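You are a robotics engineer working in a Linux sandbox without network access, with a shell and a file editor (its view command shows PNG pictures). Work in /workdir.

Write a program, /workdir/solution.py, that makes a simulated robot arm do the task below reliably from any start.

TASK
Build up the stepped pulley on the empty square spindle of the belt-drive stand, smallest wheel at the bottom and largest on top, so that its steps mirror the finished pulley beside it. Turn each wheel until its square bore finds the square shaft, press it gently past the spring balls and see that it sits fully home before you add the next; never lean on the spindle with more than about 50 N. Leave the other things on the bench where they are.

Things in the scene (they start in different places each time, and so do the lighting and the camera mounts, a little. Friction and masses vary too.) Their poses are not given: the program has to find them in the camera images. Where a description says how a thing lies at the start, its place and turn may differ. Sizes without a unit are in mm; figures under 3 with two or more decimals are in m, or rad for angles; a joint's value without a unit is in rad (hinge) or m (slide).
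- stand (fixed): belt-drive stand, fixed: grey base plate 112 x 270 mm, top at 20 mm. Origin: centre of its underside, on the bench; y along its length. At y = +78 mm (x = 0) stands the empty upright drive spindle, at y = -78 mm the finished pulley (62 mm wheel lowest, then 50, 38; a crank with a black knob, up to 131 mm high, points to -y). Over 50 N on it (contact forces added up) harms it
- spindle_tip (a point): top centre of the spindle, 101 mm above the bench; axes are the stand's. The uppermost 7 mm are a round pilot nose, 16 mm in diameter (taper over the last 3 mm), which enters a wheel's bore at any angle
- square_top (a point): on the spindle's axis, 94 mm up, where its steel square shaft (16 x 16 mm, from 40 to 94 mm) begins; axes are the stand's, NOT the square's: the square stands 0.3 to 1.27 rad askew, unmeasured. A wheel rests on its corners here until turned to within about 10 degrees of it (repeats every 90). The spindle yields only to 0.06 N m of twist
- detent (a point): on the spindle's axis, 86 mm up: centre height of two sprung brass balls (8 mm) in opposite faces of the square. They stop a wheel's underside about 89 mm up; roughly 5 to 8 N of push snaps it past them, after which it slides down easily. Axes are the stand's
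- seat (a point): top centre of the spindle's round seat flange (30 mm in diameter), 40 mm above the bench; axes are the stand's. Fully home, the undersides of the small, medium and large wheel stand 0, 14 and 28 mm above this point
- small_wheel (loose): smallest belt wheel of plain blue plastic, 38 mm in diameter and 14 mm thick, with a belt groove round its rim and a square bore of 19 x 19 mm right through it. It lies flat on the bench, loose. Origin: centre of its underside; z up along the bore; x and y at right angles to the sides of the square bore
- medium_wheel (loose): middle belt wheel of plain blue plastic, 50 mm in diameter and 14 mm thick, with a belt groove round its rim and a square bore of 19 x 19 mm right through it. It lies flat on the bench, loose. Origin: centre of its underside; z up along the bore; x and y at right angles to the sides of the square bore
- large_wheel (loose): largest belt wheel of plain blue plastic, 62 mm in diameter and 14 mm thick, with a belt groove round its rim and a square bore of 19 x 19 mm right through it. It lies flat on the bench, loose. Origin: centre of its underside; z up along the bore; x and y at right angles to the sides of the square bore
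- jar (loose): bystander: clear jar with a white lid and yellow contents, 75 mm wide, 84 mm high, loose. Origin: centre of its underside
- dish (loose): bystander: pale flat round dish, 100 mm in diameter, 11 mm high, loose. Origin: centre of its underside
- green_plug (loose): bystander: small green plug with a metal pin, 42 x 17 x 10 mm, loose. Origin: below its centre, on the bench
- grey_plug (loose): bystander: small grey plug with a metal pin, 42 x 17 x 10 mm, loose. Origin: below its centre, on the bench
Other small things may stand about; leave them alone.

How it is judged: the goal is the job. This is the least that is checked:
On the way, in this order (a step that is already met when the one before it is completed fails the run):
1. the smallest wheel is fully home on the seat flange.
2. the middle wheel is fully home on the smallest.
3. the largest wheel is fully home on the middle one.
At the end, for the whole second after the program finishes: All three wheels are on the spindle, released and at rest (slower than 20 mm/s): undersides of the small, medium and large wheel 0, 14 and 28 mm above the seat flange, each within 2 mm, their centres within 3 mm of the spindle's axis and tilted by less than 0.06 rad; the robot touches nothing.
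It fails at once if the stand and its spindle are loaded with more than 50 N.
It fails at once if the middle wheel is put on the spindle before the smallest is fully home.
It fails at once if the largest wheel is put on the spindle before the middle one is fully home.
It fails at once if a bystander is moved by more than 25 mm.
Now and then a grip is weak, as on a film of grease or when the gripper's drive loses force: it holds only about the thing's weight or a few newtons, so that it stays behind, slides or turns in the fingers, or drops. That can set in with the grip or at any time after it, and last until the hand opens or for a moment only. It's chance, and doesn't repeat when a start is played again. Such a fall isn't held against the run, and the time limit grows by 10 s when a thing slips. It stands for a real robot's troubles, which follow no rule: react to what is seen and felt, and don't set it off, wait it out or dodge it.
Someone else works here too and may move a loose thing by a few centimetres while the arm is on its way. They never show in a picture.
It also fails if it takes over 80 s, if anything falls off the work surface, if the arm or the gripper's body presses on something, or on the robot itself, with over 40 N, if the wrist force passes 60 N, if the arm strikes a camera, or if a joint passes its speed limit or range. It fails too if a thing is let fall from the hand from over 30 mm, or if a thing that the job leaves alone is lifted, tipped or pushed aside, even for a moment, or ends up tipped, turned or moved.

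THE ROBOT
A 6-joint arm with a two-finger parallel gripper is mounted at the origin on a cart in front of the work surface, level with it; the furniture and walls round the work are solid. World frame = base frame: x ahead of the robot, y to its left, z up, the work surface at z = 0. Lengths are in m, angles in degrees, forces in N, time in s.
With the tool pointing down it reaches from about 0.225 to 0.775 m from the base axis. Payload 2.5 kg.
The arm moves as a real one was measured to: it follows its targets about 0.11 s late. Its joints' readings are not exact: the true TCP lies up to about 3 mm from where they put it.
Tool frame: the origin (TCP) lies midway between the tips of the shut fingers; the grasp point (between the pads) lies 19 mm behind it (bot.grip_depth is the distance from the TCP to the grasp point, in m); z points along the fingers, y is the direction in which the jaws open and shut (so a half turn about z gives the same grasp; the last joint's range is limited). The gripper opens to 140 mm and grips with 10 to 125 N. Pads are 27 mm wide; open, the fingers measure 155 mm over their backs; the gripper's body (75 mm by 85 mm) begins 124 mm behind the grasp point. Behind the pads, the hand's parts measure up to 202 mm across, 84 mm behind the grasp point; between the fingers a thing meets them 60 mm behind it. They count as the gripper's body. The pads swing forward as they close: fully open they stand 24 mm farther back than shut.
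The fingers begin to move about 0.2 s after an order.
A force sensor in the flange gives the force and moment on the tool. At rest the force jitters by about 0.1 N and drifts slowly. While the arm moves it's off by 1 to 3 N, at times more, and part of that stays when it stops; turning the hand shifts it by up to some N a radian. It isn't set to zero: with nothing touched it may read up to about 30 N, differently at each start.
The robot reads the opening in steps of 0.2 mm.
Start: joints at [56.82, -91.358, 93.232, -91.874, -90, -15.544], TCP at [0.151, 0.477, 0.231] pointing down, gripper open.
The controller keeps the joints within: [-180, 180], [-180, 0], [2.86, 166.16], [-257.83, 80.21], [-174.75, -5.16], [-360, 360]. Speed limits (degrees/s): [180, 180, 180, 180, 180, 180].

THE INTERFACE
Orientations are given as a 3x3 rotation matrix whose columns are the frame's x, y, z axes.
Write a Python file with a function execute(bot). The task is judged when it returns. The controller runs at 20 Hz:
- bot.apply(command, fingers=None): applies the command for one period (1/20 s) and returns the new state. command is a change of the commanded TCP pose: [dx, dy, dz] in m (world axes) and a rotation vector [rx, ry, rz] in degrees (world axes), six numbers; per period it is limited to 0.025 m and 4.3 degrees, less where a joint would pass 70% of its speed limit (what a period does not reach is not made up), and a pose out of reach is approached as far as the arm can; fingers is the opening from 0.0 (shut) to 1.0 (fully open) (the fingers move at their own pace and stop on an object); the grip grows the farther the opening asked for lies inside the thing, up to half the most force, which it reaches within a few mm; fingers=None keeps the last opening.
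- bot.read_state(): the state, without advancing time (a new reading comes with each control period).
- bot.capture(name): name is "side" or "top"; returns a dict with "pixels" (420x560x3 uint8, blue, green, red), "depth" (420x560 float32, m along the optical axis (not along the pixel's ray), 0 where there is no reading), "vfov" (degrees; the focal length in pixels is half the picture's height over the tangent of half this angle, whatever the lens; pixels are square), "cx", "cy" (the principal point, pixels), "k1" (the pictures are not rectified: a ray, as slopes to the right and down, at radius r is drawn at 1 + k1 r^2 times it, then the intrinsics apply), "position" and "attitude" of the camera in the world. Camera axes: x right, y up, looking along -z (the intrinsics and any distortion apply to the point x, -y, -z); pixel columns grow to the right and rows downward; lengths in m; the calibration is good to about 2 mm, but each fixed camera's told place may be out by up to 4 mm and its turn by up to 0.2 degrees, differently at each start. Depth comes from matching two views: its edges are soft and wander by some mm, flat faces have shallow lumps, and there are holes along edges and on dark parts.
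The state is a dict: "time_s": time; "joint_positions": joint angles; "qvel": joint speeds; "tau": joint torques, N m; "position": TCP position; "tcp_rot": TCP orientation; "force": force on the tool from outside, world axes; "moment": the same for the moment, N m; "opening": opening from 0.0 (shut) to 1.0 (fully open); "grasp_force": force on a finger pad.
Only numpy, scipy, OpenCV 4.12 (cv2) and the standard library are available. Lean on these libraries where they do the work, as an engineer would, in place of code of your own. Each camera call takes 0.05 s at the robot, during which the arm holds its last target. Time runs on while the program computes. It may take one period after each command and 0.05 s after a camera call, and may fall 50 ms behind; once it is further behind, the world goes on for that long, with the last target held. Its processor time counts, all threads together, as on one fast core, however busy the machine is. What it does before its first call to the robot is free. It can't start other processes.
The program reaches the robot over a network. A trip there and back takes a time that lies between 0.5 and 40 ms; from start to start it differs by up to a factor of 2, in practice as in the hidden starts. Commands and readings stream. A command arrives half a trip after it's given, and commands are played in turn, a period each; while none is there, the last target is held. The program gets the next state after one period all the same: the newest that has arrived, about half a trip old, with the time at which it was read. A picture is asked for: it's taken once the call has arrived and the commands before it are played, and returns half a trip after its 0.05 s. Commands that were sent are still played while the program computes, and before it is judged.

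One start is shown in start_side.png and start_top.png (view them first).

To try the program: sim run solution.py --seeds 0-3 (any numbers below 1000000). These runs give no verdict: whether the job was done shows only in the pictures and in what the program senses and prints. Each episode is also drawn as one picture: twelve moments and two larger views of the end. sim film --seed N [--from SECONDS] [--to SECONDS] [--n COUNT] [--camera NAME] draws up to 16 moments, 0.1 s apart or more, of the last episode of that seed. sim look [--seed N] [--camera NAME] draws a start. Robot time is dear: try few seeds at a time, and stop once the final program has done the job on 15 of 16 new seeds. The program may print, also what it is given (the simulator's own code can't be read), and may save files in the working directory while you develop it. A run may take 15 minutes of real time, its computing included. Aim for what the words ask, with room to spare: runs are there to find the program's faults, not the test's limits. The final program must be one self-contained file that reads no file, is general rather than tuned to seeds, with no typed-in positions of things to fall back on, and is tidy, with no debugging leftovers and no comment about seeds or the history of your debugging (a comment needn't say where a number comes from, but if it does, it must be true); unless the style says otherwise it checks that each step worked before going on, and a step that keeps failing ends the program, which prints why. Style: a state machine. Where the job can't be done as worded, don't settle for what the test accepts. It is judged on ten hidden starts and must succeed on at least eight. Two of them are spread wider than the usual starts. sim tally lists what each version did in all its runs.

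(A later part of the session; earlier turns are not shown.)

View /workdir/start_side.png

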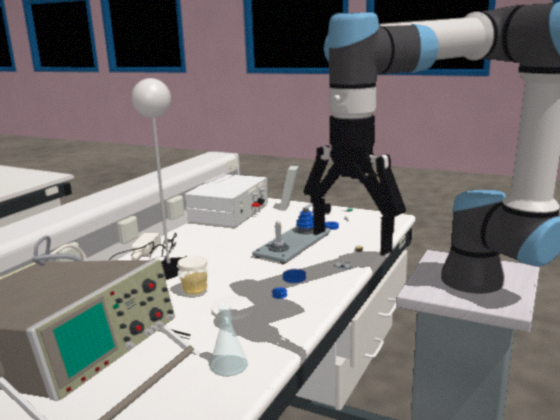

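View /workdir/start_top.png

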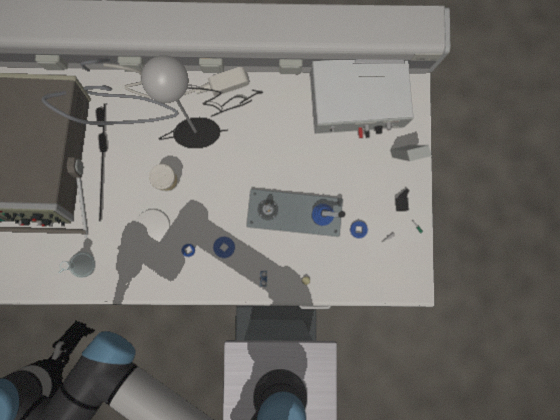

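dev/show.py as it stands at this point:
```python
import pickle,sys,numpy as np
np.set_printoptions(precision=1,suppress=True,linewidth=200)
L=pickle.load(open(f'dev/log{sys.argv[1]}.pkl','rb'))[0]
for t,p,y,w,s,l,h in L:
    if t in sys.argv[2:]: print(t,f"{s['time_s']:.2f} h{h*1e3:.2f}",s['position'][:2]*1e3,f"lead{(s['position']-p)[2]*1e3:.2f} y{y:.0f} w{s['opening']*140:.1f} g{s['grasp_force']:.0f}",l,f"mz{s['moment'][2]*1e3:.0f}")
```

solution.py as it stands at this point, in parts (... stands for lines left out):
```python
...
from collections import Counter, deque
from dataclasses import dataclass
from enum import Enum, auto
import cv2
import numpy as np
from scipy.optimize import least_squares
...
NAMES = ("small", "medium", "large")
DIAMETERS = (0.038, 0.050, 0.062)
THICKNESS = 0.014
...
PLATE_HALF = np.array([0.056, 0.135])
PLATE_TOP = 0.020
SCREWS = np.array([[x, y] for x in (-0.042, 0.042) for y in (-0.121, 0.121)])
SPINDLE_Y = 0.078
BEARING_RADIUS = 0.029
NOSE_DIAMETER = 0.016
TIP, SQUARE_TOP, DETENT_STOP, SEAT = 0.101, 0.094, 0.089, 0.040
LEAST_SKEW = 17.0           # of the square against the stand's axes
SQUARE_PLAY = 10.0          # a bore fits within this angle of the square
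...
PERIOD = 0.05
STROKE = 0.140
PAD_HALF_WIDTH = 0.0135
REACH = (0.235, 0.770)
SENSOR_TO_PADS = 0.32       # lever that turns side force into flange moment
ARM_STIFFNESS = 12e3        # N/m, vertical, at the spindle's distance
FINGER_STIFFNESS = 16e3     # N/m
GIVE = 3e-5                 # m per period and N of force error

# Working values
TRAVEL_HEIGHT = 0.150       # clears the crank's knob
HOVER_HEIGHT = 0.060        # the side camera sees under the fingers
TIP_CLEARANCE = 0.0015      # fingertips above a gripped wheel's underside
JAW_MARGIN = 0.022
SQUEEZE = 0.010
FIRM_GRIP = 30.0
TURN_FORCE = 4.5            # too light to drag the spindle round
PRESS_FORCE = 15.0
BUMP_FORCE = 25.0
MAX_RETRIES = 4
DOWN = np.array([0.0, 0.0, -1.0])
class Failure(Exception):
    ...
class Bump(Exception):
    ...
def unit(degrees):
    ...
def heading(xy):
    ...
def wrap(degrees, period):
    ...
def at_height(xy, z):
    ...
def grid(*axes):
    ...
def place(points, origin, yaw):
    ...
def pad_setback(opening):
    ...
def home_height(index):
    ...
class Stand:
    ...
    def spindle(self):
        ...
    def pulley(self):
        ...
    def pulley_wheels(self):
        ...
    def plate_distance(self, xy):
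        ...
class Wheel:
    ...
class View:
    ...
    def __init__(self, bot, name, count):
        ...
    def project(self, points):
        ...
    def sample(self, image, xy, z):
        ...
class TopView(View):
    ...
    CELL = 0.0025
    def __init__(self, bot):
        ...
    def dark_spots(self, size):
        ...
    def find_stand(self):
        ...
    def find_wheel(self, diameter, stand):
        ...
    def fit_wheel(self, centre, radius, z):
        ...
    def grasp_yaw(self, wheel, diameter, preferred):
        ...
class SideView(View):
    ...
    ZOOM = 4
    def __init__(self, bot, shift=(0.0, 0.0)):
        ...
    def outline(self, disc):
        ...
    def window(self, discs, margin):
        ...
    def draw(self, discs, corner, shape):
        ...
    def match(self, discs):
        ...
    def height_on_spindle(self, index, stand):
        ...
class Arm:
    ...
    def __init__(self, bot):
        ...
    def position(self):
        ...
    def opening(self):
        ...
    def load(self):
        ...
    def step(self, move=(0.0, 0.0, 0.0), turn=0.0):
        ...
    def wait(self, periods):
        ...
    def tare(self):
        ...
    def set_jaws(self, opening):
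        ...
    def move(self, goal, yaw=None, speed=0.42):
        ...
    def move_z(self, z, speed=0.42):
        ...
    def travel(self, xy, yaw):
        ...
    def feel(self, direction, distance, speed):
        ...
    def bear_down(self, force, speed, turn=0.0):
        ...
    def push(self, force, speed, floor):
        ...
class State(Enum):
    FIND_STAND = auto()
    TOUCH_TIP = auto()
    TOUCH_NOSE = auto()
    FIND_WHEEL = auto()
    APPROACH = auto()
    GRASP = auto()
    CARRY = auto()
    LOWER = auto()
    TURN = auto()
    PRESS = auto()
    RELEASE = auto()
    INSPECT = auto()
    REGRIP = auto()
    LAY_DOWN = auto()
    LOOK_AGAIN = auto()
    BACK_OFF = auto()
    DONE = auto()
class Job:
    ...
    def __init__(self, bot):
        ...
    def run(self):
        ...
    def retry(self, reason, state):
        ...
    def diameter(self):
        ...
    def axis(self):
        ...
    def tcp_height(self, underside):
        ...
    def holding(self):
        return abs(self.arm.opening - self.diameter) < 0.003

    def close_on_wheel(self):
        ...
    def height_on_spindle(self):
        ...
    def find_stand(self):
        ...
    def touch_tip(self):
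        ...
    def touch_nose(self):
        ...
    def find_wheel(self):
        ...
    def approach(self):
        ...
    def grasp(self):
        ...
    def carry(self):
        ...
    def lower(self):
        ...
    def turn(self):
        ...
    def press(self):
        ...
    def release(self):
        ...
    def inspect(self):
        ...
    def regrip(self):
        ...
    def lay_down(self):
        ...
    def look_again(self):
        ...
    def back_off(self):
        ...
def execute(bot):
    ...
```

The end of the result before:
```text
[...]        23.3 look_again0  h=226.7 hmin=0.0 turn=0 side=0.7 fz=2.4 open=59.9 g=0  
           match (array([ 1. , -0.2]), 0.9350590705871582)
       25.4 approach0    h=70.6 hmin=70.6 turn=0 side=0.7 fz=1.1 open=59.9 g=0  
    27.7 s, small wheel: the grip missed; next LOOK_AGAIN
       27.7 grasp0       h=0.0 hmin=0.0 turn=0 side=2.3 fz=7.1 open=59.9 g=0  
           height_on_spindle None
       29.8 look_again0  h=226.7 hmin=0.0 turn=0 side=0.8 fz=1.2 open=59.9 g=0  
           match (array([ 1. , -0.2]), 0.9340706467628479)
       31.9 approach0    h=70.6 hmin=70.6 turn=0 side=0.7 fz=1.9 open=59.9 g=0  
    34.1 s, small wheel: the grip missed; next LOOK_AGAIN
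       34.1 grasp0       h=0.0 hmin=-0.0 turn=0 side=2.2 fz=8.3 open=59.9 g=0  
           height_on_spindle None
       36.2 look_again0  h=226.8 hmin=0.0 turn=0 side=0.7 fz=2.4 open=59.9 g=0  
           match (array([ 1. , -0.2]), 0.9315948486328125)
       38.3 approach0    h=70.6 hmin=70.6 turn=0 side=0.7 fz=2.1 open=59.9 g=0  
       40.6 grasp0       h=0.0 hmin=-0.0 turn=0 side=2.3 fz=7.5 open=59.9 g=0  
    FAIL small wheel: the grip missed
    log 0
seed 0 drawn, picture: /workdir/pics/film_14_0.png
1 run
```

```bash
cd /workdir; python3 dev/show.py 0 grasp0 | head -46; python3 dev/show.py 0 touch_nose0 | awk 'NR%2==0' 
```

```text
grasp0 12.59 h61.23 [423.3 226.6] lead3.71 y-18 w59.9 g0 [-0.   0.1 -0.2] mz-113
grasp0 12.64 h59.53 [423.5 226.6] lead7.25 y-18 w59.9 g0 [0.  0.  1.3] mz-111
grasp0 12.69 h56.90 [423.8 226.7] lead12.02 y-18 w59.9 g0 [0.  0.  1.6] mz-112
grasp0 12.74 h52.36 [424.  226.8] lead15.96 y-18 w59.9 g0 [0.  0.1 2.2] mz-119
grasp0 12.79 h45.90 [424.  226.8] lead17.98 y-18 w59.9 g0 [0.  0.  0.7] mz-122
grasp0 12.84 h38.23 [423.9 226.8] lead17.71 y-18 w59.9 g0 [0. 0. 1.] mz-119
grasp0 12.89 h30.33 [423.8 226.7] lead15.05 y-18 w59.9 g0 [0. 0. 0.] mz-118
grasp0 12.94 h23.26 [423.6 226.7] lead9.96 y-18 w59.9 g0 [ 0.  -0.  -0.6] mz-116
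grasp0 12.99 h18.04 [423.4 226.6] lead4.74 y-18 w59.9 g0 [ 0.  -0.  -0.7] mz-110
grasp0 13.04 h15.18 [423.3 226.6] lead1.88 y-18 w59.9 g0 [ 0.  -0.  -0.1] mz-132
grasp0 13.09 h13.99 [423.4 226.6] lead0.69 y-18 w59.9 g0 [0.  0.  0.2] mz-115
grasp0 13.14 h13.52 [423.5 226.6] lead0.22 y-18 w59.9 g0 [ 0.1 -0.   0.7] mz-117
grasp0 13.19 h13.36 [423.6 226.7] lead0.07 y-18 w59.9 g0 [0.  0.  0.6] mz-115
grasp0 13.24 h13.31 [423.6 226.7] lead0.61 y-18 w59.9 g0 [-0.1  0.   0.3] mz-127
grasp0 13.29 h13.14 [423.6 226.7] lead1.04 y-18 w59.9 g0 [-0.  -0.   0.3] mz-118
grasp0 13.34 h12.74 [423.7 226.7] lead1.25 y-18 w59.9 g0 [-0.1  0.   0.4] mz-111
grasp0 13.39 h12.23 [423.7 226.7] lead1.33 y-18 w59.9 g0 [-0.1  0.   0.4] mz-108
grasp0 13.44 h11.65 [423.6 226.7] lead1.35 y-18 w59.9 g0 [-0.1  0.1  0.1] mz-106
grasp0 13.49 h11.06 [423.6 226.7] lead1.36 y-18 w59.9 g0 [-0.1  0.   0.1] mz-109
grasp0 13.54 h10.46 [423.6 226.7] lead1.36 y-18 w59.9 g0 [-0.1  0.1  0.2] mz-107
grasp0 13.59 h9.86 [423.6 226.7] lead1.37 y-18 w59.9 g0 [-0.  0.  0.] mz-121
grasp0 13.64 h9.26 [423.6 226.7] lead1.36 y-18 w59.9 g0 [-0.1 -0.1 -0.5] mz-122
grasp0 13.69 h8.66 [423.6 226.7] lead1.36 y-18 w59.9 g0 [-0.  -0.   0.3] mz-117
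grasp0 13.74 h8.06 [423.6 226.7] lead1.52 y-18 w59.9 g0 [ 0. -0. -0.] mz-122
grasp0 13.79 h7.41 [423.7 226.7] lead2.68 y-18 w59.9 g0 [-0.  -0.   0.1] mz-123
grasp0 13.84 h6.43 [423.7 226.7] lead3.86 y-18 w59.9 g0 [-0.  -0.   0.4] mz-117
grasp0 13.89 h4.91 [423.7 226.7] lead4.15 y-18 w59.9 g0 [-0.1  0.1  0.2] mz-115
grasp0 13.94 h3.12 [423.7 226.7] lead3.12 y-18 w59.9 g0 [-0.1  0.  -0.2] mz-111
grasp0 13.99 h1.57 [423.6 226.7] lead1.57 y-18 w59.9 g0 [-0.1  0.1  0.4] mz-114
grasp0 14.04 h0.63 [423.5 226.6] lead0.63 y-18 w59.9 g0 [-0.1  0.  -0.3] mz-113
grasp0 14.09 h0.22 [423.5 226.7] lead0.22 y-18 w59.9 g0 [-0.1  0.  -0.3] mz-112
grasp0 14.14 h0.07 [423.6 226.7] lead0.07 y-18 w59.9 g0 [-0.   0.  -0.4] mz-109
grasp0 14.19 h0.03 [423.6 226.7] lead0.03 y-18 w52.1 g0 [-0.1  0.   0.1] mz-118
grasp0 14.24 h0.01 [423.6 226.7] lead0.01 y-18 w39.7 g1 [-0.5 -1.   1.1] mz-110
grasp0 14.29 h0.44 [424.  226.8] lead0.44 y-18 w33.7 g62 [-2.4  0.1  7.6] mz-116
grasp0 14.34 h0.43 [424.  226.8] lead0.43 y-18 w33.7 g62 [-1.7 -0.2  7.5] mz-110
grasp0 14.39 h0.43 [424.  226.8] lead0.43 y-18 w33.7 g62 [-1.6 -0.2  7.3] mz-115
grasp0 14.44 h0.42 [424.  226.8] lead0.42 y-18 w33.7 g62 [-1.6 -0.2  7.4] mz-116
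grasp0 14.49 h0.42 [424.  226.8] lead0.42 y-18 w33.7 g62 [-1.6 -0.2  7.2] mz-112
grasp0 14.54 h0.42 [424.  226.8] lead0.42 y-18 w33.7 g62 [-1.6 -0.2  7.3] mz-115
grasp0 14.59 h0.22 [423.8 226.7] lead0.22 y-18 w41.7 g0 [-0.1 -0.  -0.6] mz-118
grasp0 14.64 h0.07 [423.7 226.7] lead0.07 y-18 w53.9 g0 [-0.1 -0.  -0.6] mz-119
grasp0 14.69 h0.03 [423.6 226.7] lead0.03 y-18 w59.8 g0 [-0.  -0.  -0.4] mz-120
grasp0 14.74 h0.01 [423.6 226.7] lead0.01 y-18 w59.9 g0 [-0.1 -0.  -0.8] mz-113
grasp0 19.08 h61.23 [424.1 227.9] lead3.71 y-18 w59.9 g0 [-0.   0.  -0.6] mz-121
grasp0 19.13 h59.53 [424.3 227.9] lead7.25 y-18 w59.9 g0 [-0.   0.   0.5] mz-119
touch_nose0 3.68 h101.76 [625.6 127.5] lead-3.24 y72 w0.0 g0 [-0.1 -0.  -0.1] mz-106
touch_nose0 3.78 h104.22 [625.8 127.5] lead-0.78 y72 w0.0 g0 [-0.1 -0.1  0.2] mz-100
touch_nose0 3.88 h104.92 [625.8 127.5] lead-0.08 y72 w0.0 g0 [-0.1 -0.1 -0. ] mz-106
touch_nose0 3.98 h105.01 [625.7 127.5] lead0.01 y72 w20.3 g0 [-0.1 -0.   0. ] mz-104
touch_nose0 4.08 h105.00 [625.7 127.5] lead-0.00 y72 w37.8 g0 [-0.1 -0.1 -0.1] mz-101
touch_nose0 4.18 h104.99 [625.7 127.5] lead0.99 y72 w38.0 g0 [-0.1 -0.  -0.2] mz-99
touch_nose0 4.28 h104.10 [625.8 127.5] lead2.10 y72 w38.0 g0 [-0.  -0.1 -0.3] mz-109
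touch_nose0 4.38 h102.25 [625.7 127.5] lead2.25 y72 w38.0 g0 [-0.1 -0.1 -0.5] mz-104
touch_nose0 4.48 h100.27 [625.7 127.5] lead2.27 y72 w38.0 g0 [-0.1 -0.   0.3] mz-107
touch_nose0 4.58 h98.27 [625.7 127.5] lead2.27 y72 w38.0 g0 [-0.1 -0.   0.3] mz-107
touch_nose0 4.68 h96.27 [625.7 127.5] lead2.27 y72 w38.0 g0 [-0.1 -0.   0.7] mz-108
touch_nose0 4.78 h94.65 [625.6 127.6] lead0.15 y72 w38.0 g0 [-0.1 -0.1 -0.4] mz-104
touch_nose0 4.88 h94.50 [625.7 127.5] lead-0.00 y72 w38.0 g0 [-0.1 -0.1  0.1] mz-100
touch_nose0 4.98 h94.50 [625.7 127.6] lead0.00 y72 w38.0 g0 [-0.1 -0.1 -0.1] mz-107
touch_nose0 5.08 h94.50 [625.5 127.7] lead-0.00 y72 w38.0 g0 [0.1 0.  0.2] mz-103
touch_nose0 5.18 h94.49 [624.3 128. ] lead-0.01 y72 w38.0 g0 [-0.  -0.   0.2] mz-90
touch_nose0 5.28 h94.50 [622.9 128.5] lead-0.00 y72 w38.0 g0 [ 0.  -0.   0.1] mz-103
touch_nose0 5.38 h94.51 [621.3 128.9] lead0.01 y72 w38.0 g0 [0.  0.1 0.5] mz-107
touch_nose0 5.48 h94.50 [619.8 129.4] lead0.00 y72 w38.0 g0 [0.1 0.  0. ] mz-94
touch_nose0 5.58 h94.51 [618.3 129.9] lead0.01 y72 w38.0 g0 [ 0.1  0.  -0. ] mz-99
touch_nose0 5.68 h94.51 [616.8 130.4] lead0.01 y72 w38.0 g0 [ 0.1 -0.   0.2] mz-99
touch_nose0 5.78 h94.51 [615.2 130.9] lead0.01 y72 w38.0 g0 [0.1 0.  0.2] mz-109
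touch_nose0 5.88 h94.51 [613.7 131.4] lead0.01 y72 w38.0 g0 [0.1 0.  0.2] mz-110
touch_nose0 5.98 h94.61 [612.5 131.7] lead0.11 y72 w38.0 g2 [ 5.  -1.1 -1.7] mz-101
touch_nose0 6.08 h94.66 [612.5 131.6] lead0.15 y72 w38.0 g2 [ 4.7 -0.9 -3.7] mz-103
touch_nose0 6.18 h94.57 [615.6 130.8] lead-0.00 y72 w38.0 g0 [-0.2  0.1  0.3] mz-103
touch_nose0 6.28 h94.63 [622.5 128.6] lead0.02 y72 w38.0 g0 [ 0.2  0.  -0.2] mz-102
touch_nose0 6.38 h94.63 [627.8 126.8] lead0.02 y72 w38.0 g0 [ 0.2 -0.   0.3] mz-106
touch_nose0 6.48 h94.55 [630.2 126.1] lead-0.06 y72 w38.0 g0 [0.  0.  0.5] mz-106
touch_nose0 6.58 h94.59 [631.8 125.6] lead-0.02 y72 w38.0 g0 [-0.   0.1  0.3] mz-111
touch_nose0 6.68 h94.61 [633.4 125.1] lead0.00 y72 w38.0 g0 [-0.   0.1  0.1] mz-100
touch_nose0 6.78 h94.51 [634.6 124.7] lead-0.10 y72 w38.0 g2 [-5.3  1.3  2.3] mz-91
touch_nose0 6.88 h94.47 [634.5 124.9] lead-0.14 y72 w38.0 g2 [-4.8  1.2  2.8] mz-94
touch_nose0 6.98 h94.63 [633.6 125.1] lead0.03 y70 w38.0 g0 [-0.1  0.1  0.2] mz-97
touch_nose0 7.08 h94.63 [633.1 125.2] lead0.03 y67 w38.0 g0 [0. 0. 0.] mz-98
touch_nose0 7.18 h94.61 [632.7 125.3] lead0.01 y62 w38.0 g0 [0.2 0.  0.3] mz-105
touch_nose0 7.28 h94.60 [632.2 125.5] lead0.01 y56 w38.0 g0 [ 0.2 -0.1  0.1] mz-107
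touch_nose0 7.38 h94.58 [631.6 125.7] lead0.00 y49 w38.0 g0 [ 0.3 -0.2  0.2] mz-112
touch_nose0 7.48 h94.59 [630.9 125.9] lead0.02 y41 w38.0 g0 [ 0.3 -0.3  0.1] mz-113
touch_nose0 7.58 h94.57 [630.  126.2] lead0.01 y33 w38.0 g0 [ 0.4 -0.4 -0.5] mz-121
touch_nose0 7.68 h94.56 [629.2 126.4] lead0.01 y25 w38.0 g0 [ 0.4 -0.5  0.3] mz-116
touch_nose0 7.78 h94.55 [628.3 126.7] lead0.01 y17 w38.0 g0 [ 0.5 -0.6 -0.5] mz-119
touch_nose0 7.88 h94.54 [627.4 127. ] lead0.01 y9 w38.0 g0 [ 0.4 -0.8  0.7] mz-116
touch_nose0 7.98 h94.54 [626.6 127.3] lead0.02 y2 w38.0 g0 [ 0.4 -0.9  0.2] mz-123
touch_nose0 8.08 h94.53 [625.8 127.5] lead0.02 y-4 w38.0 g0 [ 0.4 -1.   0.2] mz-122
touch_nose0 8.18 h94.53 [625.1 127.7] lead0.02 y-10 w38.0 g0 [ 0.4 -1.2  0.3] mz-125
touch_nose0 8.28 h94.52 [624.5 127.9] lead0.01 y-14 w38.0 g0 [ 0.3 -1.2  0.1] mz-128
touch_nose0 8.38 h94.51 [624.  128.1] lead0.01 y-17 w38.0 g0 [ 0.3 -1.3  0.4] mz-116
touch_nose0 8.48 h94.51 [623.7 128.2] lead0.01 y-18 w38.0 g0 [ 0.3 -1.4  0.3] mz-128
touch_nose0 8.58 h94.51 [623.5 128.2] lead0.01 y-18 w38.0 g0 [ 0.3 -1.3 -0.2] mz-120
touch_nose0 8.68 h94.51 [623.5 128.2] lead0.01 y-18 w38.0 g0 [ 0.2 -1.4 -0.2] mz-124
touch_nose0 8.78 h94.52 [623.5 128.2] lead0.02 y-18 w38.0 g0 [-0.  -0.   0.1] mz-122
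touch_nose0 8.88 h94.51 [623.8 129. ] lead0.01 y-18 w38.0 g0 [-0. -0. -0.] mz-113
touch_nose0 8.98 h94.50 [624.2 130.3] lead0.00 y-18 w38.0 g0 [-0.  -0.   0.8] mz-119
touch_nose0 9.08 h94.50 [624.7 131.8] lead0.00 y-18 w38.0 g0 [-0.1 -0.1  0.4] mz-117
touch_nose0 9.18 h94.50 [625.1 133.4] lead0.00 y-18 w38.0 g0 [-0.  -0.   0.7] mz-112
touch_nose0 9.28 h94.51 [625.6 134.9] lead0.01 y-18 w38.0 g0 [-0. -0.  1.] mz-119
touch_nose0 9.38 h94.52 [626.1 136.4] lead0.02 y-18 w38.0 g0 [ 0. -0.  0.] mz-122
touch_nose0 9.48 h94.50 [626.6 137.9] lead0.00 y-18 w38.0 g0 [ 0.  -0.1  0. ] mz-126
touch_nose0 9.58 h94.49 [627.1 139.3] lead-0.01 y-18 w38.0 g1 [-1.1 -2.9  0.6] mz-119
touch_nose0 9.68 h94.45 [627.1 139.2] lead-0.05 y-18 w38.0 g1 [-1.3 -2.8  0.9] mz-123
touch_nose0 9.78 h94.42 [626.  136.4] lead-0.07 y-18 w38.0 g0 [0.1 0.2 0.1] mz-122
touch_nose0 9.88 h94.46 [623.9 129.5] lead-0.03 y-18 w38.0 g0 [-0.1 -0.2  0.2] mz-113
touch_nose0 9.98 h94.57 [622.3 124.1] lead0.08 y-18 w38.0 g0 [-0.  -0.3  0.2] mz-121
touch_nose0 10.08 h94.53 [621.5 121.8] lead0.04 y-18 w38.0 g0 [-0.   0.1  0.2] mz-110
touch_nose0 10.18 h94.51 [621.  120.1] lead0.02 y-18 w38.0 g0 [0.  0.  0.1] mz-119
touch_nose0 10.28 h94.50 [620.5 118.6] lead0.01 y-18 w38.0 g0 [ 0.1 -0.   0.2] mz-121
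touch_nose0 10.38 h94.53 [620.1 117.4] lead0.04 y-18 w38.0 g2 [ 1.7  4.2 -0.1] mz-129
touch_nose0 10.48 h94.55 [620.1 117.6] lead0.06 y-18 w38.0 g2 [ 1.8  3.6 -0.7] mz-133
touch_nose0 10.58 h94.52 [621.  120.3] lead0.02 y-18 w38.0 g0 [-0.  -0.2  0.6] mz-120
Traceback (most recent call last):
  File "/workdir/dev/show.py", line 5, in <module>
    if t in sys.argv[2:]: print(t,f"{s['time_s']:.2f} h{h*1e3:.2f}",s['position'][:2]*1e3,f"lead{(s['position']-p)[2]*1e3:.2f} y{y:.0f} w{s['opening']*140:.1f} g{s['grasp_force']:.0f}",l,f"mz{s['moment'][2]*1e3:.0f}")
                          ~~~~~^^^^^^^^^^^^^^^^^^^^^^^^^^^^^^^^^^^^^^^^^^^^^^^^^^^^^^^^^^^^^^^^^^^^^^^^^^^^^^^^^^^^^^^^^^^^^^^^^^^^^^^^^^^^^^^^^^^^^^^^^^^^^^^^^^^^^^^^^^^^^^^^^^^^^^^^^^^^^^^^^^^^^^^^^^^^^^^^^^^^^^^^^^
BrokenPipeError: [Errno 32] Broken pipe
```

```bash
cd /workdir; python3 - <<'E'
s=open('solution.py').read()
s=s.replace("""        return abs(self.arm.opening - self.diameter) < 0.003
""","""        \"\"\"A firm grip flexes the fingers, so the opening reads some mm short.\"\"\"
        return -0.007 < self.arm.opening - self.diameter < 0.003
""").replace("SQUEEZE = 0.010","SQUEEZE = 0.012")
open('solution.py','w').write(s)
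E
sim run dev/run.py --seeds 0;  python3 dev/show.py 1 lower0 turn0 press0 release0
```

```text
seed 0: ran (47.84 s)
  peaks (forces smoothed over 0.04 s; joint_speed as a share of its limit): {'wrist_N': 18.32, 'joint_speed': 0.45}
  printed:
           match (array([0.5, 3.2]), 0.935905933380127)
        3.6 touch_tip0   h=100.5 hmin=102.5 turn=0 side=3.7 fz=9.2 open=0.0 g=4  
       10.6 touch_nose0  h=94.5 hmin=94.4 turn=-90 side=9.7 fz=4.9 open=38.0 g=0  (array([-2.1,  0.9]), np.float64(2.0))
           match (array([ 1. , -0.2]), 0.9242845773696899)
       12.5 approach0    h=71.1 hmin=71.1 turn=0 side=0.9 fz=2.4 open=59.9 g=0  
       14.3 grasp0       h=0.4 hmin=0.0 turn=0 side=2.4 fz=7.6 open=33.7 g=62  
       16.7 carry0       h=122.1 hmin=0.4 turn=-35 side=1.0 fz=5.9 open=33.7 g=61  
       18.6 lower0       h=94.7 hmin=94.5 turn=0 side=2.7 fz=8.7 open=33.7 g=62 [ 0.1 -0. ] 
       20.0 turn0        h=93.5 hmin=93.5 turn=36 side=0.8 fz=4.6 open=33.7 g=61 [-0.2  0. ] 
       23.2 press0       h=40.5 hmin=40.5 turn=0 side=5.8 fz=18.6 open=33.7 g=63 [ 0.5 -0.1] 
       24.3 release0     h=136.0 hmin=40.6 turn=0 side=1.7 fz=13.5 open=59.9 g=0  
           height_on_spindle 0.03900000000000001
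    24.3 s, small wheel is home
           match (array([ 0.8, -0.2]), 0.932640790939331)
       25.6 approach1    h=70.6 hmin=70.6 turn=0 side=1.5 fz=1.9 open=72.0 g=0  
       27.5 grasp1       h=0.5 hmin=0.0 turn=0 side=3.1 fz=10.4 open=45.8 g=62  
       29.6 carry1       h=122.4 hmin=0.5 turn=-37 side=1.4 fz=8.8 open=45.8 g=62  
       31.5 lower1       h=91.6 hmin=91.6 turn=0 side=0.6 fz=0.8 open=45.8 g=62 [-0.  0.] 
       33.9 press1       h=54.7 hmin=54.6 turn=0 side=6.2 fz=17.1 open=45.8 g=63 [ 0.2 -0. ] 
       35.0 release1     h=136.8 hmin=54.7 turn=0 side=1.4 fz=12.9 open=72.0 g=0  
           height_on_spindle 0.052000000000000005
    35.0 s, medium wheel is home
           match (array([ 0. , -0.8]), 0.94336998462677)
       36.7 approach2    h=71.6 hmin=71.6 turn=-25 side=1.0 fz=1.7 open=84.0 g=0  
       38.5 grasp2       h=0.6 hmin=0.0 turn=0 side=2.5 fz=9.5 open=57.9 g=63  
       41.4 carry2       h=122.7 hmin=0.6 turn=-33 side=1.3 fz=8.1 open=57.9 g=63  
       43.4 lower2       h=91.8 hmin=91.8 turn=0 side=1.5 fz=2.9 open=57.9 g=63 [0.2 0.2] 
       45.3 press2       h=68.7 hmin=68.7 turn=0 side=4.8 fz=16.3 open=57.9 g=64 [1.3 0.5] 
       46.3 release2     h=138.0 hmin=68.7 turn=0 side=1.6 fz=13.3 open=84.0 g=0  
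           height_on_spindle 0.06599999999999998
    46.3 s, large wheel is home
    DONE
    log 1
seed 0 drawn, picture: /workdir/pics/film_15_0.png
1 run
lower0 16.79 h117.29 [623.4 128.4] lead4.29 y-52 w33.7 g61 [-0.5 -0.4 -2.4] mz-106
lower0 16.84 h114.58 [623.3 128.4] lead1.58 y-52 w33.7 g61 [-0.5 -0.3 -0.9] mz-106
lower0 16.89 h113.53 [623.4 128.4] lead0.53 y-52 w33.7 g61 [-0.4 -0.4 -0.3] mz-109
lower0 16.94 h113.14 [623.5 128.4] lead0.14 y-52 w33.7 g61 [-0.4 -0.4 -0.3] mz-113
lower0 16.99 h113.03 [623.5 128.4] lead0.03 y-52 w33.7 g61 [-0.5 -0.4 -0. ] mz-117
lower0 17.04 h112.98 [623.5 128.4] lead0.98 y-52 w33.7 g61 [-0.   0.   0.6] mz-109
lower0 17.09 h112.72 [623.6 128.4] lead1.72 y-52 w33.7 g61 [-0.  0.  1.] mz-108
lower0 17.14 h112.08 [623.6 128.4] lead2.08 y-52 w33.7 g61 [-0.   0.   0.5] mz-110
lower0 17.19 h111.19 [623.6 128.4] lead2.19 y-52 w33.7 g61 [-0.1  0.1  0. ] mz-108
lower0 17.24 h110.24 [623.6 128.4] lead2.24 y-52 w33.7 g61 [-0.1  0.   0.1] mz-110
lower0 17.29 h109.24 [623.6 128.4] lead2.24 y-52 w33.7 g61 [-0.1  0.  -0.2] mz-113
lower0 17.34 h108.24 [623.6 128.4] lead2.24 y-52 w33.7 g61 [-0.1 -0.  -0.3] mz-112
lower0 17.39 h107.24 [623.6 128.4] lead2.24 y-52 w33.7 g61 [-0. -0. -0.] mz-109
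lower0 17.44 h106.24 [623.6 128.4] lead2.24 y-52 w33.7 g61 [-0.1 -0.1 -0.4] mz-111
lower0 17.49 h105.24 [623.6 128.4] lead2.24 y-52 w33.7 g61 [-0.1 -0.1 -0.6] mz-114
lower0 17.54 h104.25 [623.6 128.4] lead2.25 y-52 w33.7 g61 [-0.1 -0.1 -0.5] mz-124
lower0 17.59 h103.25 [623.6 128.4] lead2.25 y-52 w33.7 g61 [-0.2  0.  -1.1] mz-110
lower0 17.64 h102.24 [623.6 128.4] lead1.74 y-52 w33.7 g61 [-0.1 -0.  -1.1] mz-103
lower0 17.69 h101.38 [623.5 128.4] lead1.38 y-52 w33.7 g61 [-0.1  0.1 -0.8] mz-103
lower0 17.74 h100.69 [623.5 128.4] lead1.19 y-52 w33.7 g61 [-0.1  0.1 -0.2] mz-98
lower0 17.79 h100.14 [623.5 128.4] lead1.14 y-52 w33.7 g61 [-0.1  0.1 -0.2] mz-97
lower0 17.84 h99.62 [623.6 128.4] lead1.12 y-52 w33.7 g61 [-0.1  0.1 -0.1] mz-98
lower0 17.89 h99.11 [623.5 128.4] lead1.11 y-52 w33.7 g61 [-0.1  0.1 -0.4] mz-107
lower0 17.94 h98.61 [623.6 128.4] lead1.11 y-52 w33.7 g61 [-0.   0.1 -0. ] mz-104
lower0 17.99 h98.11 [623.6 128.4] lead1.11 y-52 w33.7 g61 [-0.   0.1  0.4] mz-101
lower0 18.04 h97.62 [623.6 128.4] lead1.12 y-52 w33.7 g61 [0.  0.1 0.4] mz-106
lower0 18.09 h97.11 [623.6 128.4] lead1.11 y-52 w33.7 g61 [-0.   0.1  0.6] mz-104
lower0 18.14 h96.61 [623.6 128.4] lead1.11 y-52 w33.7 g61 [-0.   0.1  0.5] mz-105
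lower0 18.19 h96.12 [623.6 128.4] lead1.12 y-52 w33.7 g61 [-0.1  0.1 -0. ] mz-101
lower0 18.24 h95.61 [623.6 128.4] lead1.11 y-52 w33.7 g61 [-0.1  0.  -0.4] mz-104
lower0 18.29 h95.11 [623.6 128.4] lead1.11 y-52 w33.7 g61 [ 0.   0.  -0.1] mz-112
lower0 18.34 h94.71 [623.6 128.4] lead1.21 y-52 w33.7 g62 [-1.6 -0.2  5. ] mz-103
lower0 18.39 h94.55 [623.7 128.4] lead0.41 y-52 w33.7 g62 [-2.7 -0.2  8.7] mz-101
lower0 18.44 h94.56 [623.8 128.4] lead0.29 y-52 w33.7 g62 [-2.3 -0.2  7.2] mz-110
lower0 18.49 h94.64 [623.7 128.4] lead0.29 y-52 w33.7 g62 [-1.5 -0.1  5.7] mz-105
lower0 18.54 h94.71 [623.7 128.4] lead0.32 y-52 w33.7 g62 [-0.9 -0.   4.7] mz-112
lower0 18.59 h94.74 [623.6 128.4] lead0.35 y-52 w33.7 g62 [-0.4  0.   4.2] mz-107
turn0 18.64 h94.74 [623.6 128.4] lead0.35 y-51 w33.7 g62 [-0.1  0.1  3.9] mz-115
turn0 18.69 h94.76 [623.6 128.4] lead0.39 y-50 w33.7 g62 [-0.   0.1  3.4] mz-123
turn0 18.74 h94.75 [623.6 128.4] lead0.42 y-48 w33.7 g62 [-0.1  0.1  3.6] mz-116
turn0 18.79 h94.74 [623.6 128.4] lead0.43 y-47 w33.7 g62 [-0.   0.2  3.7] mz-116
turn0 18.84 h94.73 [623.6 128.4] lead0.44 y-46 w33.7 g62 [0.  0.1 3.4] mz-113
turn0 18.89 h94.71 [623.6 128.4] lead0.46 y-45 w33.7 g62 [0.1 0.1 4.3] mz-129
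turn0 18.94 h94.71 [623.6 128.4] lead0.46 y-43 w33.7 g62 [0.1 0.2 4.1] mz-121
turn0 18.99 h94.69 [623.6 128.4] lead0.46 y-42 w33.7 g62 [0.1 0.2 3.7] mz-115
turn0 19.04 h94.69 [623.6 128.4] lead0.48 y-41 w33.7 g62 [0.1 0.1 4.1] mz-129
turn0 19.09 h94.68 [623.7 128.4] lead0.48 y-40 w33.7 g62 [0.2 0.2 4.1] mz-121
turn0 19.14 h94.68 [623.7 128.4] lead0.50 y-38 w33.7 g62 [0.2 0.3 4.2] mz-120
turn0 19.19 h94.67 [623.7 128.4] lead0.49 y-37 w33.7 g62 [0.1 0.3 4.2] mz-110
turn0 19.24 h94.65 [623.7 128.4] lead0.48 y-36 w33.7 g62 [0.2 0.3 4.6] mz-111
turn0 19.29 h94.65 [623.7 128.4] lead0.47 y-35 w33.7 g62 [0.2 0.3 3.7] mz-113
turn0 19.34 h94.64 [623.7 128.4] lead0.49 y-33 w33.7 g62 [0.2 0.3 3.3] mz-127
turn0 19.39 h94.61 [623.7 128.4] lead0.50 y-32 w33.7 g62 [0.3 0.3 3.9] mz-119
turn0 19.44 h94.59 [623.7 128.4] lead0.49 y-31 w33.7 g62 [0.3 0.3 3.8] mz-123
turn0 19.49 h94.57 [623.7 128.4] lead0.50 y-30 w33.7 g62 [0.4 0.4 4.2] mz-125
turn0 19.54 h94.55 [623.7 128.4] lead0.48 y-28 w33.7 g62 [0.5 0.5 4.5] mz-124
turn0 19.59 h94.52 [623.7 128.4] lead0.45 y-27 w33.7 g62 [0.5 0.6 3.7] mz-123
turn0 19.64 h94.48 [623.6 128.4] lead0.44 y-26 w33.7 g62 [0.5 0.6 4.1] mz-115
turn0 19.69 h94.46 [623.6 128.4] lead0.43 y-25 w33.7 g62 [0.5 0.5 3.7] mz-115
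turn0 19.74 h94.40 [623.6 128.4] lead0.39 y-23 w33.7 g62 [0.5 0.5 3.2] mz-122
turn0 19.79 h94.35 [623.6 128.5] lead0.38 y-22 w33.7 g62 [0.5 0.5 2.4] mz-118
turn0 19.84 h94.25 [623.6 128.4] lead0.34 y-21 w33.7 g61 [ 0.1  0.6 -0.1] mz-116
turn0 19.89 h94.04 [623.4 128.5] lead0.33 y-20 w33.7 g61 [0.2 0.6 0.1] mz-121
turn0 19.94 h93.89 [623.4 128.5] lead0.38 y-18 w33.7 g61 [0.3 0.5 0.1] mz-126
turn0 19.99 h93.71 [623.4 128.5] lead0.41 y-17 w33.7 g61 [0.4 0.4 0.6] mz-118
turn0 20.04 h93.52 [623.4 128.5] lead0.42 y-16 w33.7 g61 [0.4 0.5 0.5] mz-112
press0 20.09 h93.34 [623.4 128.5] lead0.83 y-16 w33.7 g61 [ 0.4  0.5 -0. ] mz-114
press0 20.14 h93.04 [623.4 128.5] lead1.14 y-16 w33.7 g61 [0.4 0.5 0.2] mz-117
press0 20.19 h92.57 [623.4 128.5] lead1.26 y-16 w33.7 g61 [0.4 0.5 0.3] mz-118
press0 20.24 h92.03 [623.4 128.5] lead1.32 y-16 w33.7 g61 [ 0.4  0.4 -0.1] mz-121
press0 20.29 h91.44 [623.4 128.5] lead1.34 y-16 w33.7 g61 [ 0.4  0.4 -0.2] mz-111
press0 20.34 h90.84 [623.4 128.5] lead1.34 y-16 w33.7 g61 [0.4 0.4 0.1] mz-114
press0 20.39 h90.24 [623.4 128.5] lead1.34 y-16 w33.7 g61 [0.5 0.4 0.4] mz-124
press0 20.44 h89.65 [623.4 128.5] lead1.35 y-16 w33.7 g61 [0.2 0.2 0.7] mz-121
press0 20.49 h89.14 [623.5 128.4] lead1.43 y-16 w33.7 g62 [-0.4 -0.2  2.5] mz-124
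press0 20.54 h88.74 [623.6 128.4] lead1.63 y-16 w33.7 g62 [-1.4 -0.4  6.9] mz-131
press0 20.59 h88.36 [623.7 128.4] lead1.49 y-16 w33.7 g62 [-0.8 -0.5  7.4] mz-120
press0 20.64 h88.00 [623.8 128.4] lead1.36 y-16 w33.7 g62 [-0.7 -0.   6.4] mz-126
press0 20.69 h87.61 [623.8 128.4] lead1.23 y-16 w33.7 g62 [ 0.1 -0.5  5. ] mz-140
press0 20.74 h87.23 [623.7 128.4] lead1.45 y-16 w33.7 g62 [ 0.1 -0.3  3.8] mz-123
press0 20.79 h86.77 [623.6 128.4] lead1.59 y-16 w33.7 g62 [ 0.3 -0.4  2.7] mz-120
press0 20.84 h86.17 [623.6 128.3] lead1.59 y-16 w33.7 g62 [ 1.2 -1.4  1.7] mz-164
press0 20.89 h85.63 [623.7 128.2] lead1.65 y-16 w33.7 g62 [ 1.7 -2.5  3. ] mz-130
press0 20.94 h85.06 [623.7 128.1] lead1.68 y-16 w33.7 g62 [ 0.7 -1.3  3.6] mz-124
press0 20.99 h84.46 [623.7 128.1] lead1.69 y-16 w33.7 g62 [ 0.6 -1.3  3.2] mz-120
press0 21.04 h83.87 [623.7 128.1] lead1.69 y-16 w33.7 g62 [ 0.6 -1.3  3.5] mz-128
press0 21.09 h83.23 [623.7 128.1] lead2.30 y-16 w33.7 g62 [ 0.4 -0.6  2.7] mz-130
press0 21.14 h82.39 [623.7 128.2] lead2.71 y-16 w33.7 g62 [-0.  -0.   2.3] mz-126
press0 21.19 h81.31 [623.6 128.2] lead2.88 y-16 w33.7 g62 [-0.1  0.   2.8] mz-120
press0 21.24 h80.18 [623.7 128.2] lead3.00 y-16 w33.7 g62 [-0.1 -0.1  2.3] mz-117
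press0 21.29 h78.94 [623.6 128.2] lead3.02 y-16 w33.7 g62 [-0.1  0.2  2.2] mz-118
press0 21.34 h77.69 [623.6 128.2] lead3.01 y-16 w33.7 g62 [ 0.2 -0.   2.6] mz-117
press0 21.39 h76.44 [623.6 128.2] lead3.01 y-16 w33.7 g62 [ 0.8 -0.2  2.5] mz-113
press0 21.44 h75.24 [623.8 128. ] lead3.07 y-16 w33.7 g62 [ 1.2 -1.3  1.1] mz-127
press0 21.49 h73.97 [623.8 128. ] lead3.04 y-16 w33.7 g62 [ 1.3 -1.6  1.4] mz-103
press0 21.54 h72.67 [623.7 127.9] lead3.00 y-16 w33.7 g62 [ 0.4 -2.4 -0.6] mz-124
press0 21.59 h71.17 [623.5 127.9] lead2.75 y-16 w33.7 g62 [ 0.4  0.5 -1. ] mz-122
press0 21.64 h69.96 [623.5 128.1] lead2.78 y-16 w33.7 g62 [ 0.5  0.5 -0.8] mz-119
press0 21.69 h68.73 [623.6 128.2] lead2.81 y-16 w33.7 g62 [0.4 0.4 0. ] mz-116
press0 21.74 h67.48 [623.6 128.2] lead2.80 y-16 w33.7 g62 [ 0.5  0.5 -0.2] mz-122
press0 21.79 h66.24 [623.6 128.2] lead2.81 y-16 w33.7 g62 [0.5 0.5 0.2] mz-128
press0 21.84 h65.00 [623.6 128.2] lead2.82 y-16 w33.7 g62 [0.4 0.5 0.4] mz-114
press0 21.89 h63.73 [623.6 128.2] lead2.81 y-16 w33.7 g62 [ 0.5  0.4 -0.1] mz-125
press0 21.94 h62.49 [623.6 128.2] lead2.81 y-16 w33.7 g62 [0.4 0.5 0.6] mz-115
press0 21.99 h61.25 [623.6 128.2] lead2.82 y-16 w33.7 g62 [0.4 0.5 0.3] mz-114
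press0 22.04 h59.99 [623.6 128.2] lead2.81 y-16 w33.7 g62 [0.4 0.5 0.3] mz-113
press0 22.09 h58.74 [623.6 128.2] lead2.81 y-16 w33.7 g62 [0.4 0.5 0.3] mz-114
press0 22.14 h57.48 [623.6 128.2] lead2.81 y-16 w33.7 g62 [ 0.4  0.4 -0. ] mz-122
press0 22.19 h56.24 [623.6 128.2] lead2.82 y-16 w33.7 g62 [ 0.4  0.5 -0.3] mz-119
press0 22.24 h55.00 [623.6 128.2] lead2.82 y-16 w33.7 g62 [0.4 0.5 0.1] mz-112
press0 22.29 h53.74 [623.6 128.2] lead2.81 y-16 w33.7 g62 [ 0.4  0.5 -0.1] mz-109
press0 22.34 h52.48 [623.6 128.2] lead2.81 y-16 w33.7 g62 [ 0.4  0.4 -0.1] mz-116
press0 22.39 h51.24 [623.7 128.2] lead2.81 y-16 w33.7 g62 [ 0.4  0.5 -0. ] mz-121
press0 22.44 h49.99 [623.7 128.2] lead2.81 y-16 w33.7 g62 [ 0.5  0.5 -0. ] mz-117
press0 22.49 h48.73 [623.7 128.2] lead2.80 y-16 w33.7 g62 [ 0.4  0.4 -0.2] mz-117
press0 22.54 h47.49 [623.7 128.2] lead2.81 y-16 w33.7 g62 [ 0.5  0.4 -0.1] mz-121
press0 22.59 h46.24 [623.7 128.3] lead2.81 y-16 w33.7 g62 [0.5 0.4 0.4] mz-117
press0 22.64 h44.99 [623.7 128.3] lead2.82 y-16 w33.7 g62 [ 0.4  0.4 -0.2] mz-115
press0 22.69 h43.75 [623.7 128.3] lead2.07 y-16 w33.7 g62 [ 0.5  0.4 -0.3] mz-123
press0 22.74 h42.68 [623.7 128.3] lead1.51 y-16 w33.7 g62 [ 0.5  0.4 -0.3] mz-121
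press0 22.79 h41.92 [623.6 128.3] lead1.24 y-16 w33.7 g62 [ 0.5  0.5 -0.4] mz-123
press0 22.84 h41.33 [623.7 128.3] lead1.16 y-16 w33.7 g62 [0.5 0.5 0.1] mz-114
press0 22.89 h40.80 [623.7 128.3] lead1.13 y-16 w33.7 g62 [-0.3  0.4  4.5] mz-120
press0 22.94 h40.66 [623.9 128.3] lead1.48 y-16 w33.7 g62 [-2.   0.3  9.7] mz-118
press0 22.99 h40.55 [624.1 128.3] lead1.54 y-16 w33.7 g63 [-3.9  0.2 14.6] mz-115
press0 23.04 h40.50 [624.2 128.3] lead1.49 y-16 w33.7 g63 [-5.6  0.1 18. ] mz-107
press0 23.09 h40.48 [624.2 128.3] lead1.39 y-16 w33.7 g63 [-5.8 -0.1 18.6] mz-113
press0 23.14 h40.50 [624.2 128.3] lead1.29 y-16 w33.7 g63 [-4.7 -0.1 17.1] mz-112
press0 23.19 h40.53 [624.1 128.3] lead1.26 y-16 w33.7 g63 [-3.   0.1 15.6] mz-110
release0 23.24 h40.56 [624.1 128.3] lead0.51 y-16 w33.7 g63 [-1.2  0.1 13.5] mz-100
release0 23.29 h40.67 [624.  128.3] lead-0.16 y-16 w33.7 g62 [1.7 0.4 7.1] mz-113
release0 23.34 h40.78 [623.7 128.3] lead-0.05 y-16 w33.7 g62 [0.9 0.4 2.3] mz-116
release0 23.39 h40.83 [623.4 128.3] lead-0.00 y-16 w33.7 g62 [0.5 0.4 0.4] mz-113
release0 23.44 h40.83 [623.2 128.3] lead0.00 y-16 w33.7 g62 [0.5 0.4 0.2] mz-116
release0 23.49 h40.85 [623.2 128.3] lead0.02 y-16 w33.7 g62 [0.5 0.5 0.5] mz-114
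release0 23.54 h40.83 [623.1 128.3] lead0.00 y-16 w41.7 g0 [0.4 0.4 0.7] mz-120
release0 23.59 h40.83 [623.1 128.3] lead0.00 y-16 w53.9 g0 [0.4 0.4 0.6] mz-113
release0 23.64 h40.84 [623.1 128.3] lead0.01 y-16 w59.8 g0 [0.4 0.4 0.5] mz-116
release0 23.69 h40.83 [623.1 128.3] lead0.01 y-16 w59.9 g0 [0.4 0.4 0.3] mz-127
release0 23.74 h40.85 [623.1 128.3] lead-2.08 y-16 w59.9 g0 [ 0.5  0.4 -0.1] mz-112
release0 23.79 h41.41 [623.  128.3] lead-7.33 y-16 w59.9 g0 [ 0.5  0.4 -0.5] mz-124
release0 23.84 h43.69 [622.8 128.3] lead-13.81 y-16 w59.9 g0 [ 0.4  0.4 -1.6] mz-120
release0 23.89 h48.69 [622.7 128.3] lead-19.80 y-16 w59.9 g0 [ 0.4  0.4 -2.3] mz-121
release0 23.94 h56.43 [622.8 128.3] lead-24.54 y-16 w59.9 g0 [ 0.4  0.5 -1.2] mz-119
release0 23.99 h66.49 [622.9 128.3] lead-27.69 y-16 w59.9 g0 [ 0.4  0.4 -1.3] mz-117
release0 24.04 h78.21 [623.1 128.3] lead-29.19 y-16 w59.9 g0 [ 0.5  0.4 -1.4] mz-127
release0 24.09 h90.84 [623.2 128.3] lead-29.03 y-16 w59.9 g0 [ 0.5  0.4 -0.4] mz-116
release0 24.14 h103.69 [623.4 128.3] lead-27.17 y-16 w59.9 g0 [0.4 0.5 0.6] mz-116
release0 24.19 h116.00 [623.5 128.3] lead-23.63 y-16 w59.9 g0 [0.4 0.4 0.5] mz-117
release0 24.24 h127.03 [623.6 128.3] lead-18.41 y-16 w59.9 g0 [0.5 0.4 1.2] mz-120
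release0 24.29 h136.03 [623.6 128.3] lead-11.51 y-16 w59.9 g0 [0.4 0.4 1.2] mz-116
```

View /workdir/pics/film_15_0.png

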